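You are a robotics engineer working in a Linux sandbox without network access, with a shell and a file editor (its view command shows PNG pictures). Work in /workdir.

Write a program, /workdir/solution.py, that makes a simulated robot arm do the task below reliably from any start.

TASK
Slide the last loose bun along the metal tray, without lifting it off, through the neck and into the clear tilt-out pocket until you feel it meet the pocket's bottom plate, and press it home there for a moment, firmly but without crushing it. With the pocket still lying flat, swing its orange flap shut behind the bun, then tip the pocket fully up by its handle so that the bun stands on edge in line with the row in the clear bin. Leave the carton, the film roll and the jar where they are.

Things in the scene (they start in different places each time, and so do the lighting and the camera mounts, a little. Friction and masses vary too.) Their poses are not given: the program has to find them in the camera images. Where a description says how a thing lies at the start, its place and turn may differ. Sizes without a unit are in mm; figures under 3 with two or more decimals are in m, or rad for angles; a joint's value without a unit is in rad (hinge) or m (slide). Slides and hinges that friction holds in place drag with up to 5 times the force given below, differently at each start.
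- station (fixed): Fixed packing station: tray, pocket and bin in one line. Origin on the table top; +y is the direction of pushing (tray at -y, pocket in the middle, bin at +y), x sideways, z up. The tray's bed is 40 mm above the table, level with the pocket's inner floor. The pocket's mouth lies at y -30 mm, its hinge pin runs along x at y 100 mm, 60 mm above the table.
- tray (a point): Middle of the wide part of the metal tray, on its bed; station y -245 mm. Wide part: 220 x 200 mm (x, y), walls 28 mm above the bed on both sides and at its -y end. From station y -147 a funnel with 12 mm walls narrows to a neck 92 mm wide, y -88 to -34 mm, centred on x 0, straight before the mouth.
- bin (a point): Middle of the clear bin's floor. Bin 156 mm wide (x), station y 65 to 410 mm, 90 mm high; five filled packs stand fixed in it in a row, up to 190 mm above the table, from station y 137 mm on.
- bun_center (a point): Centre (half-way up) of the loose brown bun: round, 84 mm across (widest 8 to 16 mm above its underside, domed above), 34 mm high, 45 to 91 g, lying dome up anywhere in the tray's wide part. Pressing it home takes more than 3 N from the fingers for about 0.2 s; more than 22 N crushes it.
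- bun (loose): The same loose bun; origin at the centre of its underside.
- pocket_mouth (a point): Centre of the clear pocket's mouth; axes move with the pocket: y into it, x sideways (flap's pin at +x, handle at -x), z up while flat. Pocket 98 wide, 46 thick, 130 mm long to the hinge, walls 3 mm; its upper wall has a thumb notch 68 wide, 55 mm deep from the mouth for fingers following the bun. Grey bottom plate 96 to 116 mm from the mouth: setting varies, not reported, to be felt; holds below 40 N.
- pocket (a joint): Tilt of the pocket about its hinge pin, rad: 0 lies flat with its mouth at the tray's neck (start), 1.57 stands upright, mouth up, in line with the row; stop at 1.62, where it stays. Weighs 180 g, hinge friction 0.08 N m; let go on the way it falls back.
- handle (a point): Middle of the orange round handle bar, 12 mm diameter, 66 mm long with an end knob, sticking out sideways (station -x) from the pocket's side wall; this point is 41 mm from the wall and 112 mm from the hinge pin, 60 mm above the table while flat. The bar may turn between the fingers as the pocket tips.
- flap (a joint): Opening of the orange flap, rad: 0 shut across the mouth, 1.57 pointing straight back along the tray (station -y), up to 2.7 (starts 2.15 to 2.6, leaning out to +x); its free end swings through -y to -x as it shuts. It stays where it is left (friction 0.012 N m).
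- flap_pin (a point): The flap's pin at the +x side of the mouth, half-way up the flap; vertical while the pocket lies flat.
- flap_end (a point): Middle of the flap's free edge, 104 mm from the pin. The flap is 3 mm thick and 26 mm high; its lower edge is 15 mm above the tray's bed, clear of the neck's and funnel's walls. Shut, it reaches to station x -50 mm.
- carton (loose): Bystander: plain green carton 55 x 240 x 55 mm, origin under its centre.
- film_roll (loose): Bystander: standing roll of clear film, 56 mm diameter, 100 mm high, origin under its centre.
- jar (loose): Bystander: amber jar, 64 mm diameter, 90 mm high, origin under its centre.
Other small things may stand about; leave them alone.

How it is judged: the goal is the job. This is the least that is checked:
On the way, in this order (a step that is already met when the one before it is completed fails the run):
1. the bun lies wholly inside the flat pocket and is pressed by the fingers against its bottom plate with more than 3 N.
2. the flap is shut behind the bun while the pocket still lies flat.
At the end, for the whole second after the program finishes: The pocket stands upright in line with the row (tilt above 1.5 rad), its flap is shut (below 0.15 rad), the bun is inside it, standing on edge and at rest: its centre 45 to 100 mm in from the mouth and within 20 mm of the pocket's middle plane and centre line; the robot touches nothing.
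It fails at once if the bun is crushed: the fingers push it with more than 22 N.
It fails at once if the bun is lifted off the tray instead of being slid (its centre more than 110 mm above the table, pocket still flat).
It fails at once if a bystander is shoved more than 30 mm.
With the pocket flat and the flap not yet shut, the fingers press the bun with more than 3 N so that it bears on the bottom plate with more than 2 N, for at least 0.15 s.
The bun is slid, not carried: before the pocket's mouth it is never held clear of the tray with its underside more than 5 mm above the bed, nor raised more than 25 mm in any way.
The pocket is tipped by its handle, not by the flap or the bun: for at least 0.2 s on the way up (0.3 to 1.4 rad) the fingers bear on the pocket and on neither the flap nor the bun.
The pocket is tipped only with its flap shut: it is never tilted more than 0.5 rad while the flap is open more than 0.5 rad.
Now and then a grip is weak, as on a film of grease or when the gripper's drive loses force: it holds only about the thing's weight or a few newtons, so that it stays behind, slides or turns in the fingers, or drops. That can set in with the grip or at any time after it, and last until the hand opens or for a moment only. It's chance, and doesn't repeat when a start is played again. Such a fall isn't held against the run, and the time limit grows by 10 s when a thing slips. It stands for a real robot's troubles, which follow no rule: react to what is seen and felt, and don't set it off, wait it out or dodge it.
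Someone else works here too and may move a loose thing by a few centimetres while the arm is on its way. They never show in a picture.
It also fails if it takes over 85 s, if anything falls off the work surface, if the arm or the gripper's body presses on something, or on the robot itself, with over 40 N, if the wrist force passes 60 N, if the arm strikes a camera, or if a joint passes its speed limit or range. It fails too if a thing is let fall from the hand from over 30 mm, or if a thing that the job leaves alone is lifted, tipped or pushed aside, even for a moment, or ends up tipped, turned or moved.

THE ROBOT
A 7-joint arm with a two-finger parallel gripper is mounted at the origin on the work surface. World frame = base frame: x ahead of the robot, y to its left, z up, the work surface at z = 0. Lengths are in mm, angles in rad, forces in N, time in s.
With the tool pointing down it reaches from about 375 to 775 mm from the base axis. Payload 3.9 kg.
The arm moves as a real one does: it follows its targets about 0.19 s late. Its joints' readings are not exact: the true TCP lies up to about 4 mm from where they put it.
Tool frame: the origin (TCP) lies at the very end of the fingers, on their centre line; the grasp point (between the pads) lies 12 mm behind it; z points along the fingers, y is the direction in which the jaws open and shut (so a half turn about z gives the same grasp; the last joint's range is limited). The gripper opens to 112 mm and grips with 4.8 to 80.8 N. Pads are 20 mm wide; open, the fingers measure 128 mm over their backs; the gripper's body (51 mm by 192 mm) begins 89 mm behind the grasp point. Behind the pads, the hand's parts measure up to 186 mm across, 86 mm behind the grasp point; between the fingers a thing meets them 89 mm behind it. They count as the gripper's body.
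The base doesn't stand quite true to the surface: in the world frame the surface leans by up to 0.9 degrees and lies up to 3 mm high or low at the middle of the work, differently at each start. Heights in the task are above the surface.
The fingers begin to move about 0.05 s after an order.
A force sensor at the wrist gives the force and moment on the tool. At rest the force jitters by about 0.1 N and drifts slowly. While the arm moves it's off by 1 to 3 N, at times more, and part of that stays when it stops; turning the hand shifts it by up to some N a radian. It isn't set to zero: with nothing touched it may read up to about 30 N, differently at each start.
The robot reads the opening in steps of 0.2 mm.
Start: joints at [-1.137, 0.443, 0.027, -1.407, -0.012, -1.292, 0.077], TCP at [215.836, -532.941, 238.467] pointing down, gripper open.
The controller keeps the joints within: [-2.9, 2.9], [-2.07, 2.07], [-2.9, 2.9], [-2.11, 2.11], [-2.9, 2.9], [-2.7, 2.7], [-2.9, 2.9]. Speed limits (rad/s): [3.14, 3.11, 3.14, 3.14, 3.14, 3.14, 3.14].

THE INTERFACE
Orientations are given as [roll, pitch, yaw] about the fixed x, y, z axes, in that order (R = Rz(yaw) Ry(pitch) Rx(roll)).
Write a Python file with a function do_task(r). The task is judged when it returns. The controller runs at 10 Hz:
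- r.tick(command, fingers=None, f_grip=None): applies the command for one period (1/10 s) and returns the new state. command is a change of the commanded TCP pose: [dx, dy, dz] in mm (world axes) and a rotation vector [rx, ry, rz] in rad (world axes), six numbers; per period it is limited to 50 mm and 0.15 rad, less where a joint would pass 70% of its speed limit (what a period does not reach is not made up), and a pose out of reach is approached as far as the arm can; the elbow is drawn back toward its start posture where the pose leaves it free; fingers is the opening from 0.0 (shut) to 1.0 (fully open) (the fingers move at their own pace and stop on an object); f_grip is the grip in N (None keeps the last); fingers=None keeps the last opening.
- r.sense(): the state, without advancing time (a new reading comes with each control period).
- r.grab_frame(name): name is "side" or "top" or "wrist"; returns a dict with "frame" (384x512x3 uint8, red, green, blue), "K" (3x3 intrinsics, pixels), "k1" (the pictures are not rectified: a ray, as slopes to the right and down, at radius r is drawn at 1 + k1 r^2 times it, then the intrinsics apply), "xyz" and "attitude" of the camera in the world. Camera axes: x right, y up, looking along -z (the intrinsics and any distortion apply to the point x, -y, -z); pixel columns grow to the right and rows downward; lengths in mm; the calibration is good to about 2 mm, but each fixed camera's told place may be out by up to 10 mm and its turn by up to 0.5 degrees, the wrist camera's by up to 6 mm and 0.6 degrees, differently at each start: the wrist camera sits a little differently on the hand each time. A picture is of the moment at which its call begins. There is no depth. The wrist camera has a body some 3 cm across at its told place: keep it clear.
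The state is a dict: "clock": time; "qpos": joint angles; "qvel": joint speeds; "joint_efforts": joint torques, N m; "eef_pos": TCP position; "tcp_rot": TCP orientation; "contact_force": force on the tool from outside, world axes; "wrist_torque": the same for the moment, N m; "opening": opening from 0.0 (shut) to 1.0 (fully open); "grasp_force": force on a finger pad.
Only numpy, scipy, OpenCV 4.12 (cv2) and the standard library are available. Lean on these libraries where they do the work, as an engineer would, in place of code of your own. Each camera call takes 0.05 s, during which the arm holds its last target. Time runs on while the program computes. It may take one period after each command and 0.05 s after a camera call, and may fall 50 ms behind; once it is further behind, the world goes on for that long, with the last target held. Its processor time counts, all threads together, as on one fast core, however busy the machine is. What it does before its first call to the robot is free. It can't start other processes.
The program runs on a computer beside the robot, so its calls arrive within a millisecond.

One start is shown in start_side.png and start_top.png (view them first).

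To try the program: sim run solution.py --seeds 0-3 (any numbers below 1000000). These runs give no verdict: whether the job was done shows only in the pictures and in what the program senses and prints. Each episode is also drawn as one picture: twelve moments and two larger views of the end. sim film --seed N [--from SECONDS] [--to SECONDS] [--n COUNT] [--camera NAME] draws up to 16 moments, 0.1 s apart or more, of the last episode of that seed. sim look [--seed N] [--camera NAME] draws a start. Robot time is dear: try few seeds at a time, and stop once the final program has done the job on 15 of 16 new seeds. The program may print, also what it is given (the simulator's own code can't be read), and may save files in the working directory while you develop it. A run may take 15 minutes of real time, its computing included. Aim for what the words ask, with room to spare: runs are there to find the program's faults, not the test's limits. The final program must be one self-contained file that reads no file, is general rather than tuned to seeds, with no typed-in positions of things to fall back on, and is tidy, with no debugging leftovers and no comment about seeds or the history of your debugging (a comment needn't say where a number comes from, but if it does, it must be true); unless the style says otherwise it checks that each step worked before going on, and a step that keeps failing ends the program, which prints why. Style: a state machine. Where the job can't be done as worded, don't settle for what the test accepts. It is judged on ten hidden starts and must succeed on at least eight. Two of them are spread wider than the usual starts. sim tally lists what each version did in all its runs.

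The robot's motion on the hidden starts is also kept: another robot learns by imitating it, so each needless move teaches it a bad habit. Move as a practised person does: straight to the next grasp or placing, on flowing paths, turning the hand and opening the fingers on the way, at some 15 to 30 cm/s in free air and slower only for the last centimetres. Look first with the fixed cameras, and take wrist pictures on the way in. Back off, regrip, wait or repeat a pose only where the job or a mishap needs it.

View /workdir/start_side.png

View /workdir/start_top.png

```bash
cd /workdir; ls -la; sim --help; sim run --help; sim look --help; sim film --help; nproc; python3 -V
```

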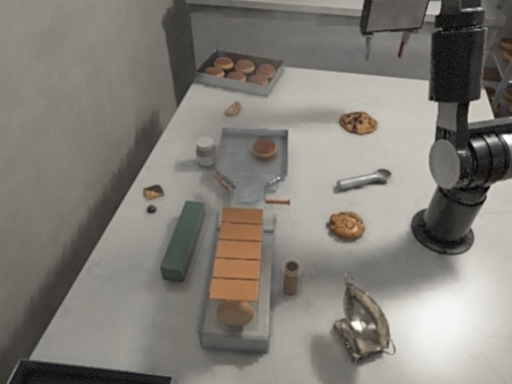

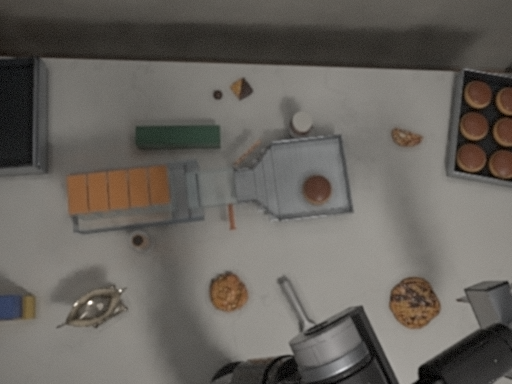

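```text
total 512
drwxr-xr-x  3 agent agent   4096 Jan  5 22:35 .
drwxr-xr-x 23 root  root    4096 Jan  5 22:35 ..
drwxr-xr-x  2 agent agent   4096 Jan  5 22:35 pics
-rw-r--r--  1 agent agent 256942 Jan  1  1970 start_side.png
-rw-r--r--  1 agent agent 253775 Jan  1  1970 start_top.png
usage: sim [-h] {run,look,film,tally} ...

positional arguments:
  {run,look,film,tally}

options:
  -h, --help            show this help message and exit
usage: sim run [-h] [--seeds SEEDS] [--film] program

positional arguments:
  program

options:
  -h, --help     show this help message and exit
  --seeds SEEDS
  --film
usage: sim look [-h] [--seed SEED] [--camera CAMERA]

options:
  -h, --help       show this help message and exit
  --seed SEED
  --camera CAMERA
usage: sim film [-h] [--seed SEED] [--from START] [--to STOP] [--n N]
                [--camera CAMERA]

options:
  -h, --help       show this help message and exit
  --seed SEED
  --from START
  --to STOP
  --n N
  --camera CAMERA
4
Python 3.13.15
```

```bash
cd /workdir; mkdir -p d; cat > grab.py <<'E'
import pickle, numpy as np, os, time
def do_task(r):
    s=r.sense()
    d={'s':s}
    for n in ('side','top','wrist'):
        d[n]=r.grab_frame(n)
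    d['top2']=r.grab_frame('top')
    k=int(abs(d['top']['xyz'][0]*1000))%1000000
    pickle.dump(d,open(f'd/g_{k}.pkl','wb'))
    print('KEY',k)
    print(s)
    for n in ('side','top','wrist'):
        print(n,{k:np.round(v,3).tolist() for k,v in d[n].items() if k!='frame'})
E
time sim run grab.py --seeds 0-3; ls d pics
```

```text
seed 0: ran (1.5 s)
  peaks (forces smoothed over 0.04 s; joint_speed as a share of its limit): {'wrist_N': 0.03, 'joint_speed': 0.0}
  printed:
    KEY 296864
    {'clock': 0.0, 'qpos': array([-1.1371141 ,  0.44350808,  0.02752159, -1.40802055, -0.01209931,
           -1.29165187,  0.07703574]), 'qvel': array([-3.29481524e-03, -1.28960594e-03, -2.75915461e-03,  7.58025527e-06,
            1.35511846e-03,  5.42161313e-03,  4.99732325e-04]), 'joint_efforts': array([-1.62053561e-01, -4.06907385e+01, -1.51258986e+00,  1.30339214e+01,
           -7.30170648e-01,  1.43619956e-02,  1.89994261e-02]), 'eef_pos': array([ 215.7611236 , -532.57618999,  237.84047257]), 'tcp_rot': array([-3.14152015e+00,  1.43079467e-03, -1.18593913e+00]), 'contact_force': array([  3.54924682,   6.67104997, -11.16440129]), 'wrist_torque': array([ 0.21475335, -0.01596055,  0.05695589]), 'grasp_force': 0.0, 'opening': 1.0000089206066012}
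    side {'K': [[424.568, 0.0, 250.874], [0.0, 424.568, 189.067], [0.0, 0.0, 1.0]], 'k1': 0.008, 'xyz': [359.749, 858.857, 949.49], 'attitude': [0.791, -0.016, -2.898]}
    top {'K': [[515.509, 0.0, 254.001], [0.0, 515.509, 185.929], [0.0, 0.0, 1.0]], 'k1': -0.02, 'xyz': [296.864, -23.556, 1451.241], 'attitude': [0.192, 0.008, -1.581]}
    wrist {'K': [[363.748, 0.0, 253.995], [0.0, 363.748, 189.619], [0.0, 0.0, 1.0]], 'k1': -0.107, 'xyz': [233.97, -597.911, 426.945], 'attitude': [-0.224, 0.001, -2.758]}
seed 1: ran (1.5 s)
  peaks (forces smoothed over 0.04 s; joint_speed as a share of its limit): {'wrist_N': 0.02, 'joint_speed': 0.0}
  printed:
    KEY 292275
    {'clock': 0.0, 'qpos': array([-1.13710905,  0.44353147,  0.02747787, -1.40804272, -0.01209855,
           -1.2915894 ,  0.0769904 ]), 'qvel': array([-2.79330218e-03, -7.28473103e-05,  3.52471937e-03,  3.40044035e-03,
            2.00783310e-03,  1.90391257e-03,  1.57799302e-03]), 'joint_efforts': array([ 3.50720853e-01, -4.08122028e+01, -1.29230097e+00,  1.30371352e+01,
           -6.69641220e-01,  1.19431727e-02,  1.87394606e-02]), 'eef_pos': array([ 215.74607392, -532.5907462 ,  237.82071276]), 'tcp_rot': array([-3.14153606e+00,  1.41311046e-03, -1.18592821e+00]), 'contact_force': array([ 0.95182212, -6.46708407, -2.88178901]), 'wrist_torque': array([ 0.01779615, -0.00862313,  0.00942149]), 'grasp_force': 0.0, 'opening': 1.0000089206066012}
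    side {'K': [[424.568, 0.0, 250.874], [0.0, 424.568, 189.067], [0.0, 0.0, 1.0]], 'k1': 0.008, 'xyz': [371.049, 881.453, 955.937], 'attitude': [0.794, 0.001, -2.933]}
    top {'K': [[515.509, 0.0, 254.001], [0.0, 515.509, 185.929], [0.0, 0.0, 1.0]], 'k1': -0.02, 'xyz': [292.276, 1.851, 1469.753], 'attitude': [0.186, 0.011, -1.609]}
    wrist {'K': [[363.748, 0.0, 253.995], [0.0, 363.748, 189.619], [0.0, 0.0, 1.0]], 'k1': -0.107, 'xyz': [233.962, -597.915, 426.946], 'attitude': [-0.224, 0.001, -2.758]}
seed 2: ran (1.5 s)
  peaks (forces smoothed over 0.04 s; joint_speed as a share of its limit): {'wrist_N': 0.02, 'joint_speed': 0.0}
  printed:
    KEY 285075
    {'clock': 0.0, 'qpos': array([-1.13705589,  0.4435296 ,  0.02750734, -1.40802248, -0.01211646,
           -1.2915732 ,  0.07700577]), 'qvel': array([ 0.00196028,  0.00106984,  0.0018903 , -0.00266433,  0.00174575,
            0.00076062,  0.00023016]), 'joint_efforts': array([-2.81893961e-01, -4.06606279e+01, -1.58304713e+00,  1.30372526e+01,
           -7.34214288e-01,  1.53469469e-02, -3.34982614e-03]), 'eef_pos': array([ 215.79114573, -532.5915854 ,  237.82877084]), 'tcp_rot': array([-3.14153778e+00,  1.37420031e-03, -1.18585908e+00]), 'contact_force': array([-0.26671445, -2.37607818, -9.60956346]), 'wrist_torque': array([ 0.05979989, -0.13950053,  0.03156645]), 'grasp_force': 0.0, 'opening': 1.0000089206066012}
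    side {'K': [[424.568, 0.0, 250.874], [0.0, 424.568, 189.067], [0.0, 0.0, 1.0]], 'k1': 0.008, 'xyz': [353.979, 876.856, 984.985], 'attitude': [0.785, 0.006, -2.895]}
    top {'K': [[515.509, 0.0, 254.001], [0.0, 515.509, 185.929], [0.0, 0.0, 1.0]], 'k1': -0.02, 'xyz': [285.076, 0.328, 1475.09], 'attitude': [0.2, -0.012, -1.557]}
    wrist {'K': [[363.748, 0.0, 253.995], [0.0, 363.748, 189.619], [0.0, 0.0, 1.0]], 'k1': -0.107, 'xyz': [233.988, -597.899, 426.949], 'attitude': [-0.224, 0.001, -2.758]}
seed 3: ran (1.5 s)
  peaks (forces smoothed over 0.04 s; joint_speed as a share of its limit): {'wrist_N': 0.02, 'joint_speed': 0.0}
  printed:
    KEY 279598
    {'clock': 0.0, 'qpos': array([-1.13707065,  0.44353588,  0.02749329, -1.40802305, -0.01205763,
           -1.29159656,  0.07701305]), 'qvel': array([ 0.00035131,  0.00162622, -0.00061812, -0.00167101, -0.00026225,
           -0.00188328,  0.0002222 ]), 'joint_efforts': array([-4.84985210e-01, -3.29447570e+01, -1.73257883e+00,  1.29494520e+01,
           -7.55606011e-01, -2.00114774e-03,  2.29800925e-02]), 'eef_pos': array([ 215.78948176, -532.57939175,  237.82298185]), 'tcp_rot': array([-3.14148960e+00,  1.40839495e-03, -1.18591003e+00]), 'contact_force': array([3.18141852, 0.06448995, 0.4480534 ]), 'wrist_torque': array([-0.00501227, -0.0443645 ,  0.02126168]), 'grasp_force': 0.0, 'opening': 1.0000089206066012}
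    side {'K': [[424.568, 0.0, 250.874], [0.0, 424.568, 189.067], [0.0, 0.0, 1.0]], 'k1': 0.008, 'xyz': [324.946, 890.379, 940.304], 'attitude': [0.832, 0.008, -2.908]}
    top {'K': [[515.509, 0.0, 254.001], [0.0, 515.509, 185.929], [0.0, 0.0, 1.0]], 'k1': -0.02, 'xyz': [279.599, -7.225, 1470.035], 'attitude': [0.186, 0.006, -1.547]}
    wrist {'K': [[363.748, 0.0, 253.995], [0.0, 363.748, 189.619], [0.0, 0.0, 1.0]], 'k1': -0.107, 'xyz': [233.99, -597.909, 426.939], 'attitude': [-0.224, 0.001, -2.757]}
4 run
d:
g_279598.pkl
g_285075.pkl
g_292275.pkl
g_296864.pkl

pics:

real	0m4.778s
user	0m0.023s
sys	0m0.026s
```

```bash
cd /workdir; rm d/*; sim run grab.py --seeds 0-39 > g.log; python3 - <<'E'
import re,os,pickle,cv2,numpy as np
t=open('g.log').read()
for s,k in re.findall(r'seed (\d+):.*?KEY (\d+)',t,re.S): os.rename(f'd/g_{k}.pkl',f'd/s{s}.pkl')
D=[pickle.load(open(f'd/s{i}.pkl','rb')) for i in range(40)]
for n in ('top','side'):
  for b in (0,1):
    im=np.vstack([np.hstack([D[b*12+i*4+j][n]['frame'] for j in range(4)]) for i in range(3)])
    cv2.imwrite(f'm_{n}{b}.png',im[...,::-1])
E
```

View /workdir/m_top0.png

View /workdir/m_side0.png

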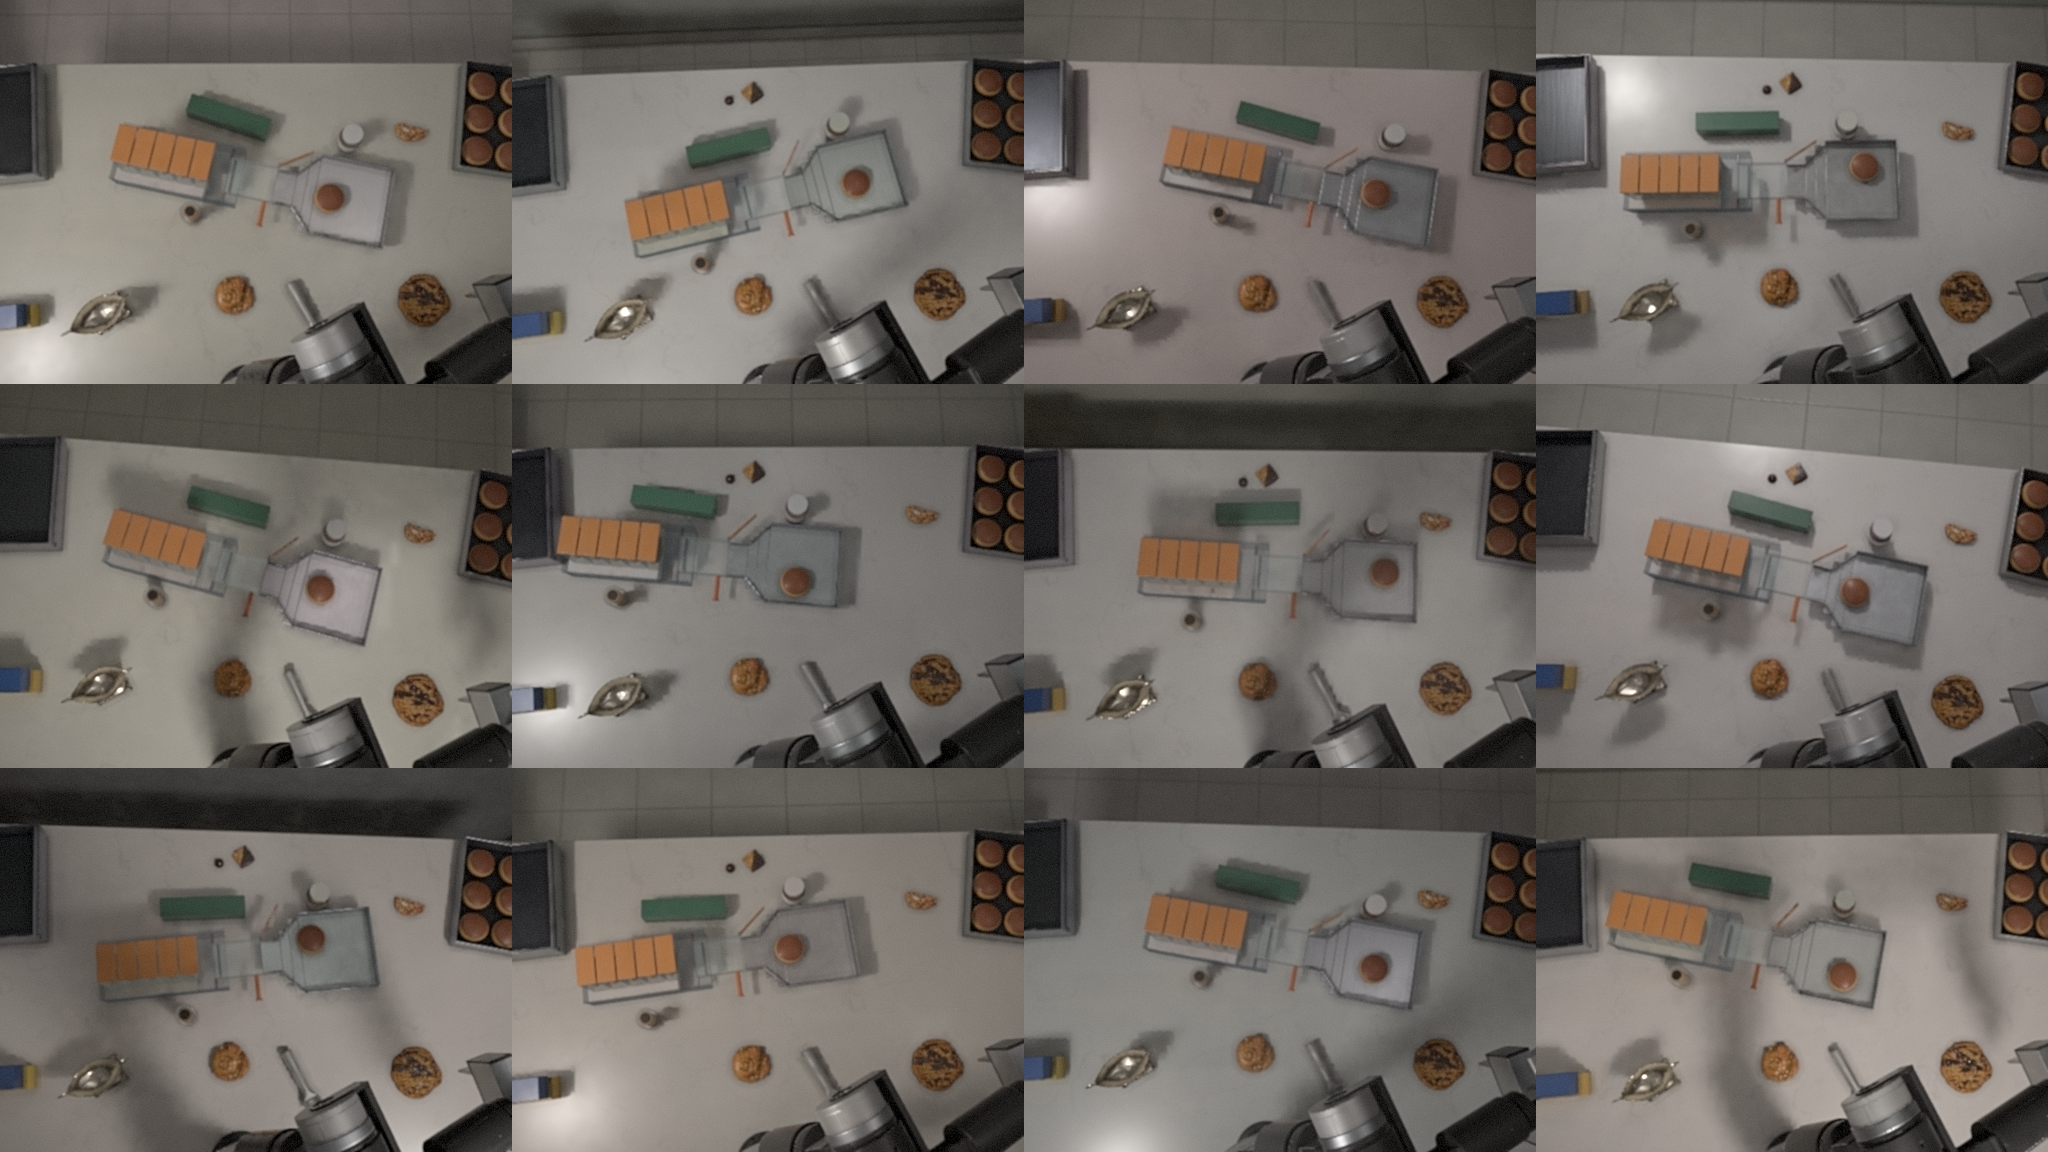

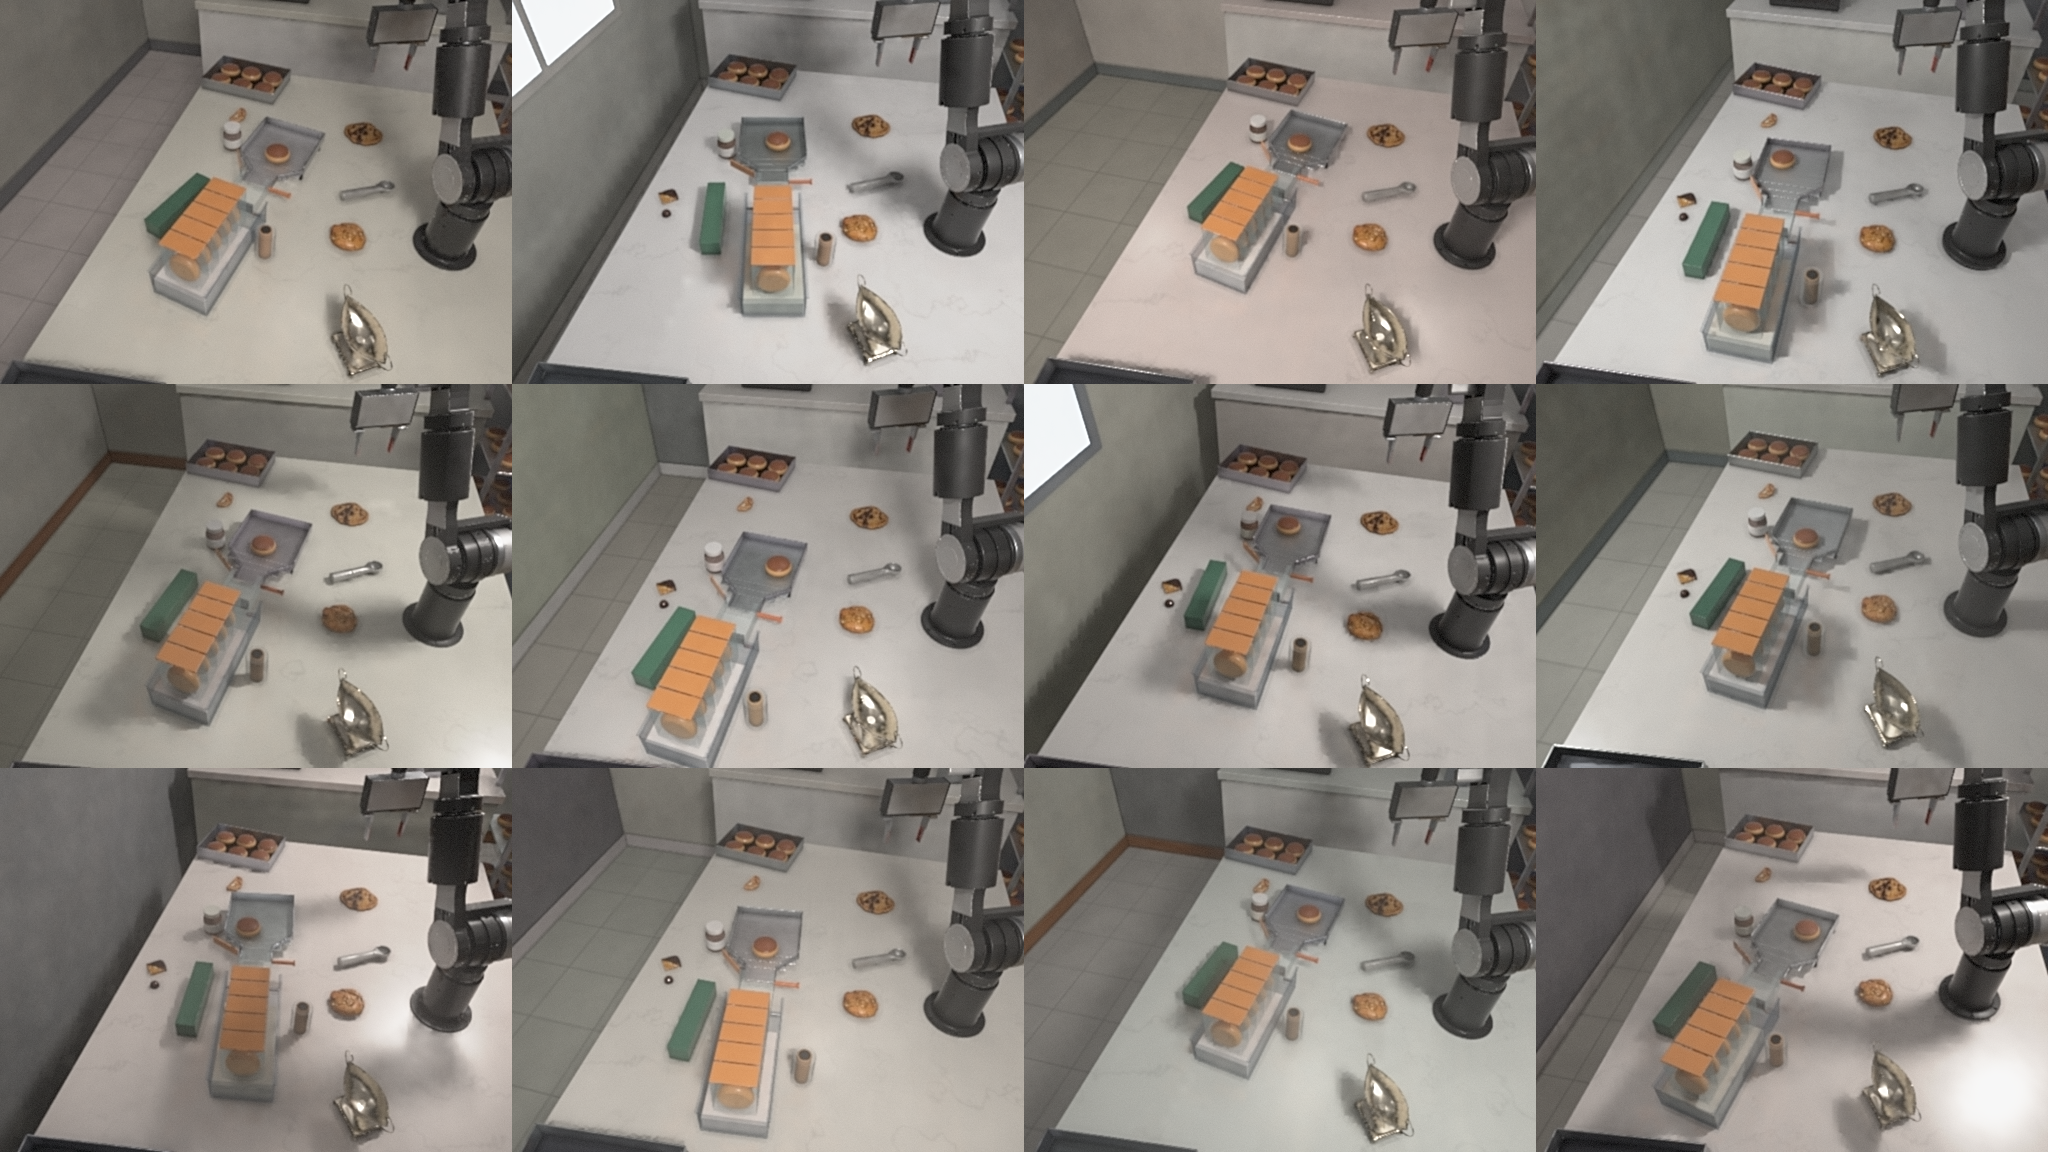

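```bash
cd /workdir; cat > u.py <<'E'
import pickle,cv2,numpy as np
from scipy.spatial.transform import Rotation as Rot
def L(i): return pickle.load(open(f'd/s{i}.pkl','rb'))
def up(im,k=4): return cv2.resize(im,None,fx=k,fy=k,interpolation=cv2.INTER_CUBIC)
def save(n,im): cv2.imwrite(n,im[...,::-1] if im.ndim==3 else im)
E
python3 - <<'E'
from u import *
d=L(3)
a=up(d['top']['frame'][100:260,70:390],5); b=up(d['side']['frame'][0:384,150:470],2.5);c=cv2.resize(d['wrist']['frame'],(800,600))
save('z.png',np.vstack([a,np.hstack([b,np.vstack([c,np.zeros((360,800,3),np.uint8)])])]))
s=d['s'];R=Rot.from_euler('xyz',s['tcp_rot']).as_matrix()
print(R.T@(d['wrist']['xyz']-s['eef_pos']));print(np.round(R.T@Rot.from_euler('xyz',d['wrist']['attitude']).as_matrix(),3));print(R.round(3))
E
```

View /workdir/z.png

```text
[  67.116745      7.64005604 -189.21176815]
[[-0.001  0.975  0.221]
 [ 1.     0.     0.001]
 [ 0.001  0.221 -0.975]]
[[ 0.375 -0.927 -0.   ]
 [-0.927 -0.375  0.001]
 [-0.001 -0.    -1.   ]]
```

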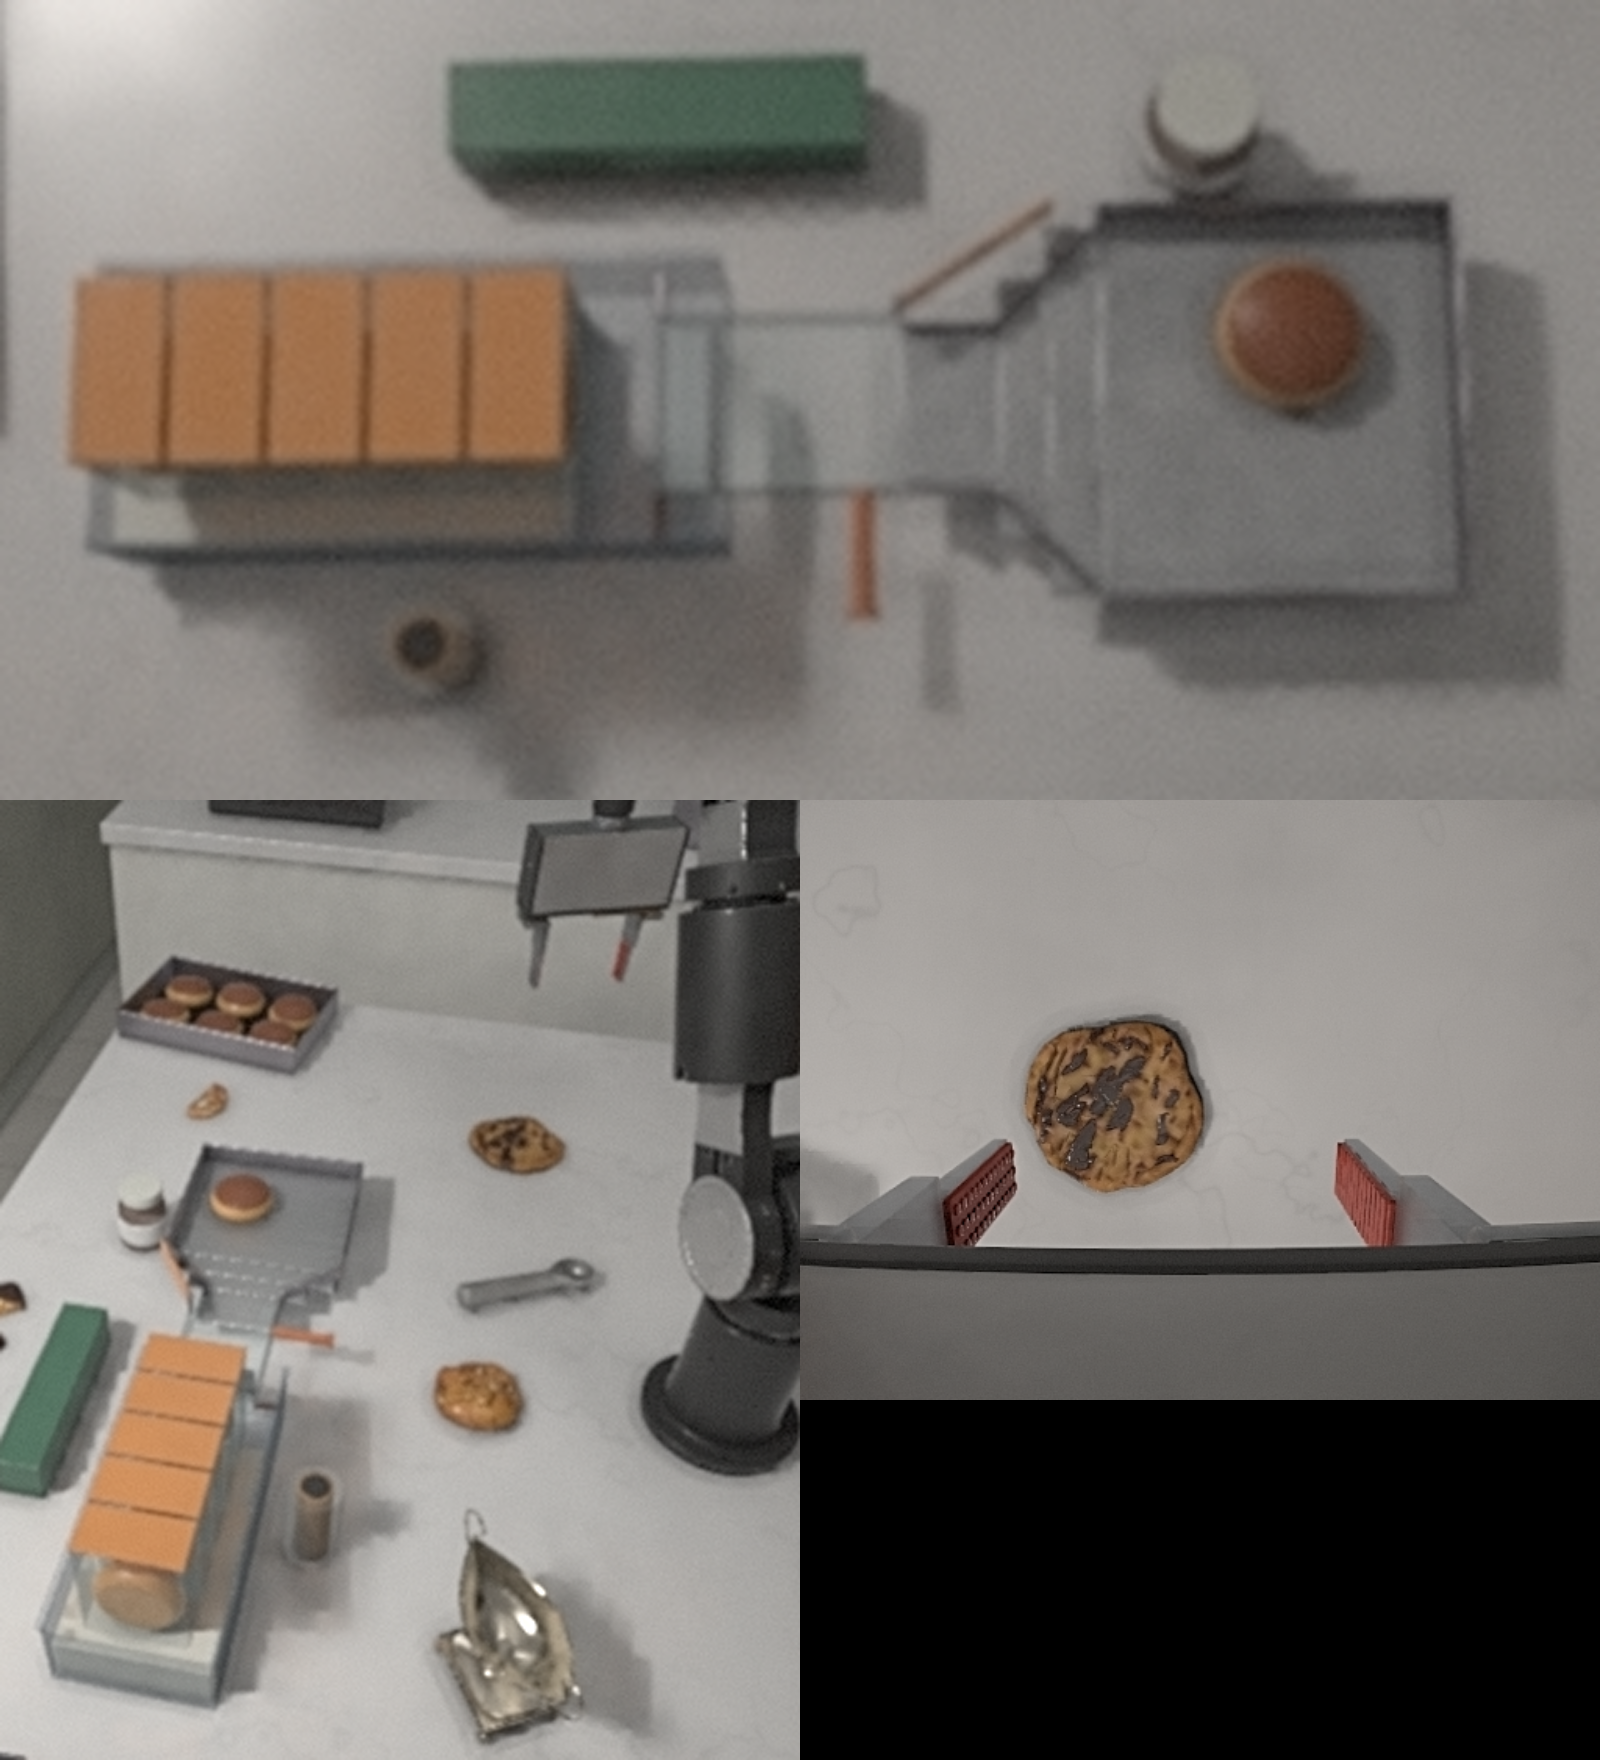

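```bash
cd /workdir; cat > v0.py <<'E'
import cv2,numpy as np
from scipy.spatial.transform import Rotation as Rot
class View:
    def __init__(s,f):
        s.img=f['frame'];s.K=np.array(f['K']);s.k1=f['k1'];s.p=np.array(f['xyz'],float);s.R=Rot.from_euler('xyz',f['attitude']).as_matrix()@np.diag([1,-1,-1.])
    def project(s,P):
        c=(np.asarray(P)-s.p)@s.R; u=c[...,:2]/c[...,2:]
        u=u*(1+s.k1*(u*u).sum(-1,keepdims=True)); return u*s.K[0,0]+s.K[:2,2]
    def rays(s,px):
        d=(np.asarray(px,float)-s.K[:2,2])/s.K[0,0];u=d
        for _ in range(6): u=d/(1+s.k1*(u*u).sum(-1,keepdims=True))
        return np.concatenate([u,np.ones_like(u[...,:1])],-1)@s.R.T
    def on(s,px,z):
        r=s.rays(px);return s.p+r*((z-s.p[2])/r[...,2:])
def warm(img):
    f=cv2.GaussianBlur(img.astype(np.float32),(0,0),0.7)
    return (f[...,0]-f[...,2])/(f[...,0]+f[...,2]+20)
def blobs(m,a):
    n,l,st,_=cv2.connectedComponentsWithStats(m.astype(np.uint8))
    return [np.argwhere(l==i)[:,::-1] for i in range(1,n) if st[i,4]>=a]
def coarse(v):
    w=warm(v.img); m=cv2.morphologyEx((w>0.27).astype(np.uint8),cv2.MORPH_CLOSE,np.ones((3,3)))
    m=cv2.morphologyEx(m,cv2.MORPH_OPEN,np.ones((5,5)))
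    best=None
    for b in blobs(m,1500):
        P=v.on(b,190)[:,:2];c=P.mean(0);e,V=np.linalg.eigh(np.cov(P.T));sz=np.sqrt(12*e)
        sc=abs(sz-[100,250]).sum()
        if best is None or sc<best[0]:best=(sc,c,V[:,1]*np.sign(V[1,1]),sz)
    _,c,ey,sz=best;ex=np.array([ey[1],-ey[0]]);o=c-ey*262;A=np.array([ex,ey])
    out={}
    for b in blobs(w>0.2,15):
        P=(v.on(b,60)[:,:2]-o)@A.T;m=P.mean(0)
        if np.hypot(*(m-[-90,-12]))<30:out['h']=m
        if abs(m[0])<100 and -345<m[1]<-140 and len(b)>300:out['b']=m
    return o,np.arctan2(ex[1],ex[0]),sz,out
E
python3 - <<'E'
from u import *;from v0 import *
np.set_printoptions(precision=1,suppress=True)
for i in range(40):
    o,y,sz,out=coarse(View(L(i)['top']));print(i,o,round(y,3),sz,out)
save('z.png',np.vstack([np.hstack([up(L(i*2+j)['wrist']['frame'][205:295,a:a+90],4) for j in range(2) for a in (70,325)]) for i in range(4)]))
E
```

View /workdir/z.png

```text
0 [574.6 -42.3] -0.226 [ 92.9 247. ] {'b': array([  -1.5, -183.3]), 'h': array([-83.7, -10.5])}
1 [533.8 -23.2] 0.198 [ 90.8 243.5] {'b': array([ -20.6, -219. ]), 'h': array([-87.3,  -9.8])}
2 [ 575.2 -105.1] -0.192 [ 92.5 244.7] {'b': array([  15.5, -180.9]), 'h': array([-81.4, -10.9])}
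3 [553.6  49.1] 0.035 [ 87.7 240.4] {'b': array([  42.1, -251.4]), 'h': array([-80.1,  -8.3])}
4 [548.9   6.6] -0.193 [ 90.7 243.3] {'b': array([  10.9, -189.3]), 'h': array([-85.9,  -8. ])}
5 [590.2 124.5] -0.109 [ 90.7 248. ] {'b': array([ -45. , -223.7]), 'h': array([-83.1,  -9.2])}
6 [557.3 -52.8] -0.05 [ 89.5 242.6] {'b': array([  21.4, -260. ]), 'h': array([-86.8, -12.6])}
7 [535.2 -14.7] -0.125 [ 88.8 243.4] {'b': array([   1.3, -161.5]), 'h': array([-80.8, -10.9])}
8 [554.3 -13.3] 0.124 [ 89.7 245.3] {'b': array([  36.8, -173.3]), 'h': array([-85.7, -11.8])}
9 [578.2  91.9] 0.119 [ 91.7 245.4] {'b': array([  -5.6, -163.6]), 'h': array([-84.8,  -9.8])}
10 [562.2 -63.7] -0.16 [ 89.1 243.3] {'b': array([ -17.9, -224.1]), 'h': array([-86.3,  -9.2])}
11 [572.8  95.7] -0.208 [ 91.8 244. ] {'b': array([ -32.6, -244.5]), 'h': array([-83.8,  -9.2])}
12 [589.4  99.7] -0.148 [ 83.5 245.5] {'b': array([  13.9, -248. ])}
13 [556.   24.8] -0.177 [ 80.4 169.3] {'b': array([  -2.4, -170.3])}
14 [ 528.5 -101.9] 0.161 [ 89.3 242.3] {'b': array([  11.3, -198.3]), 'h': array([-79.8, -15.3])}
15 [562.  -16.5] -0.201 [ 83.1 243.5] {'h': array([-78.9,  -9.8])}
16 [510.7  38.3] -0.071 [ 89.5 243.4] {'b': array([  16.5, -185.7]), 'h': array([-86.7, -12.4])}
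17 [503.8  99.2] -0.064 [ 87.3 243.3] {'b': array([ -37.4, -189.1]), 'h': array([-85.6,  -9.3])}
18 [540.  59.] -0.187 [ 89.7 244.3] {'b': array([  28.9, -278.4]), 'h': array([-82.7,  -7.5])}
19 [598.4  72.4] -0.197 [ 87.1 243.8] {'b': array([ -18.1, -190. ]), 'h': array([-77.8, -11.3])}
20 [565.2  29. ] 0.003 [ 88.2 244.5] {'b': array([  27.5, -204.5]), 'h': array([-80.3, -17.2])}
21 [578.1  16.4] -0.183 [ 70.6 251.4] {'b': array([  16.8, -183.6]), 'h': array([-77.7, -13.1])}
22 [565.5 -45.3] 0.067 [ 86.3 243. ] {'b': array([  12.7, -214.8]), 'h': array([-85.7, -10.8])}
23 [528.   60.5] -0.188 [ 90.  243.7] {'b': array([  -4.1, -265.4]), 'h': array([-84.1, -11.8])}
24 [576.9  30.2] 0.083 [ 80.6 176.7] {'b': array([ -61.3, -146.8])}
25 [506.5 -16.7] -0.064 [ 81.4 235.1] {'h': array([-80.2,  -7. ])}
26 [514.  -39.9] 0.09 [ 89.1 241.2] {'b': array([  20.4, -266.1]), 'h': array([-86.5, -10.3])}
27 [532.7 -51.7] -0.079 [ 89.8 242.9] {'b': array([  21.9, -168.4]), 'h': array([-80.9, -11.6])}
28 [504.9 -28.3] -0.209 [ 86.6 242.4] {'b': array([ -12.8, -206.4]), 'h': array([-79.9, -10.8])}
Traceback (most recent call last):
  File "<stdin>", line 4, in <module>
  File "/workdir/v0.py", line 29, in coarse
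    _,c,ey,sz=best;ex=np.array([ey[1],-ey[0]]);o=c-ey*262;A=np.array([ex,ey])
    ^^^^^^^^^
TypeError: cannot unpack non-iterable NoneType object
```

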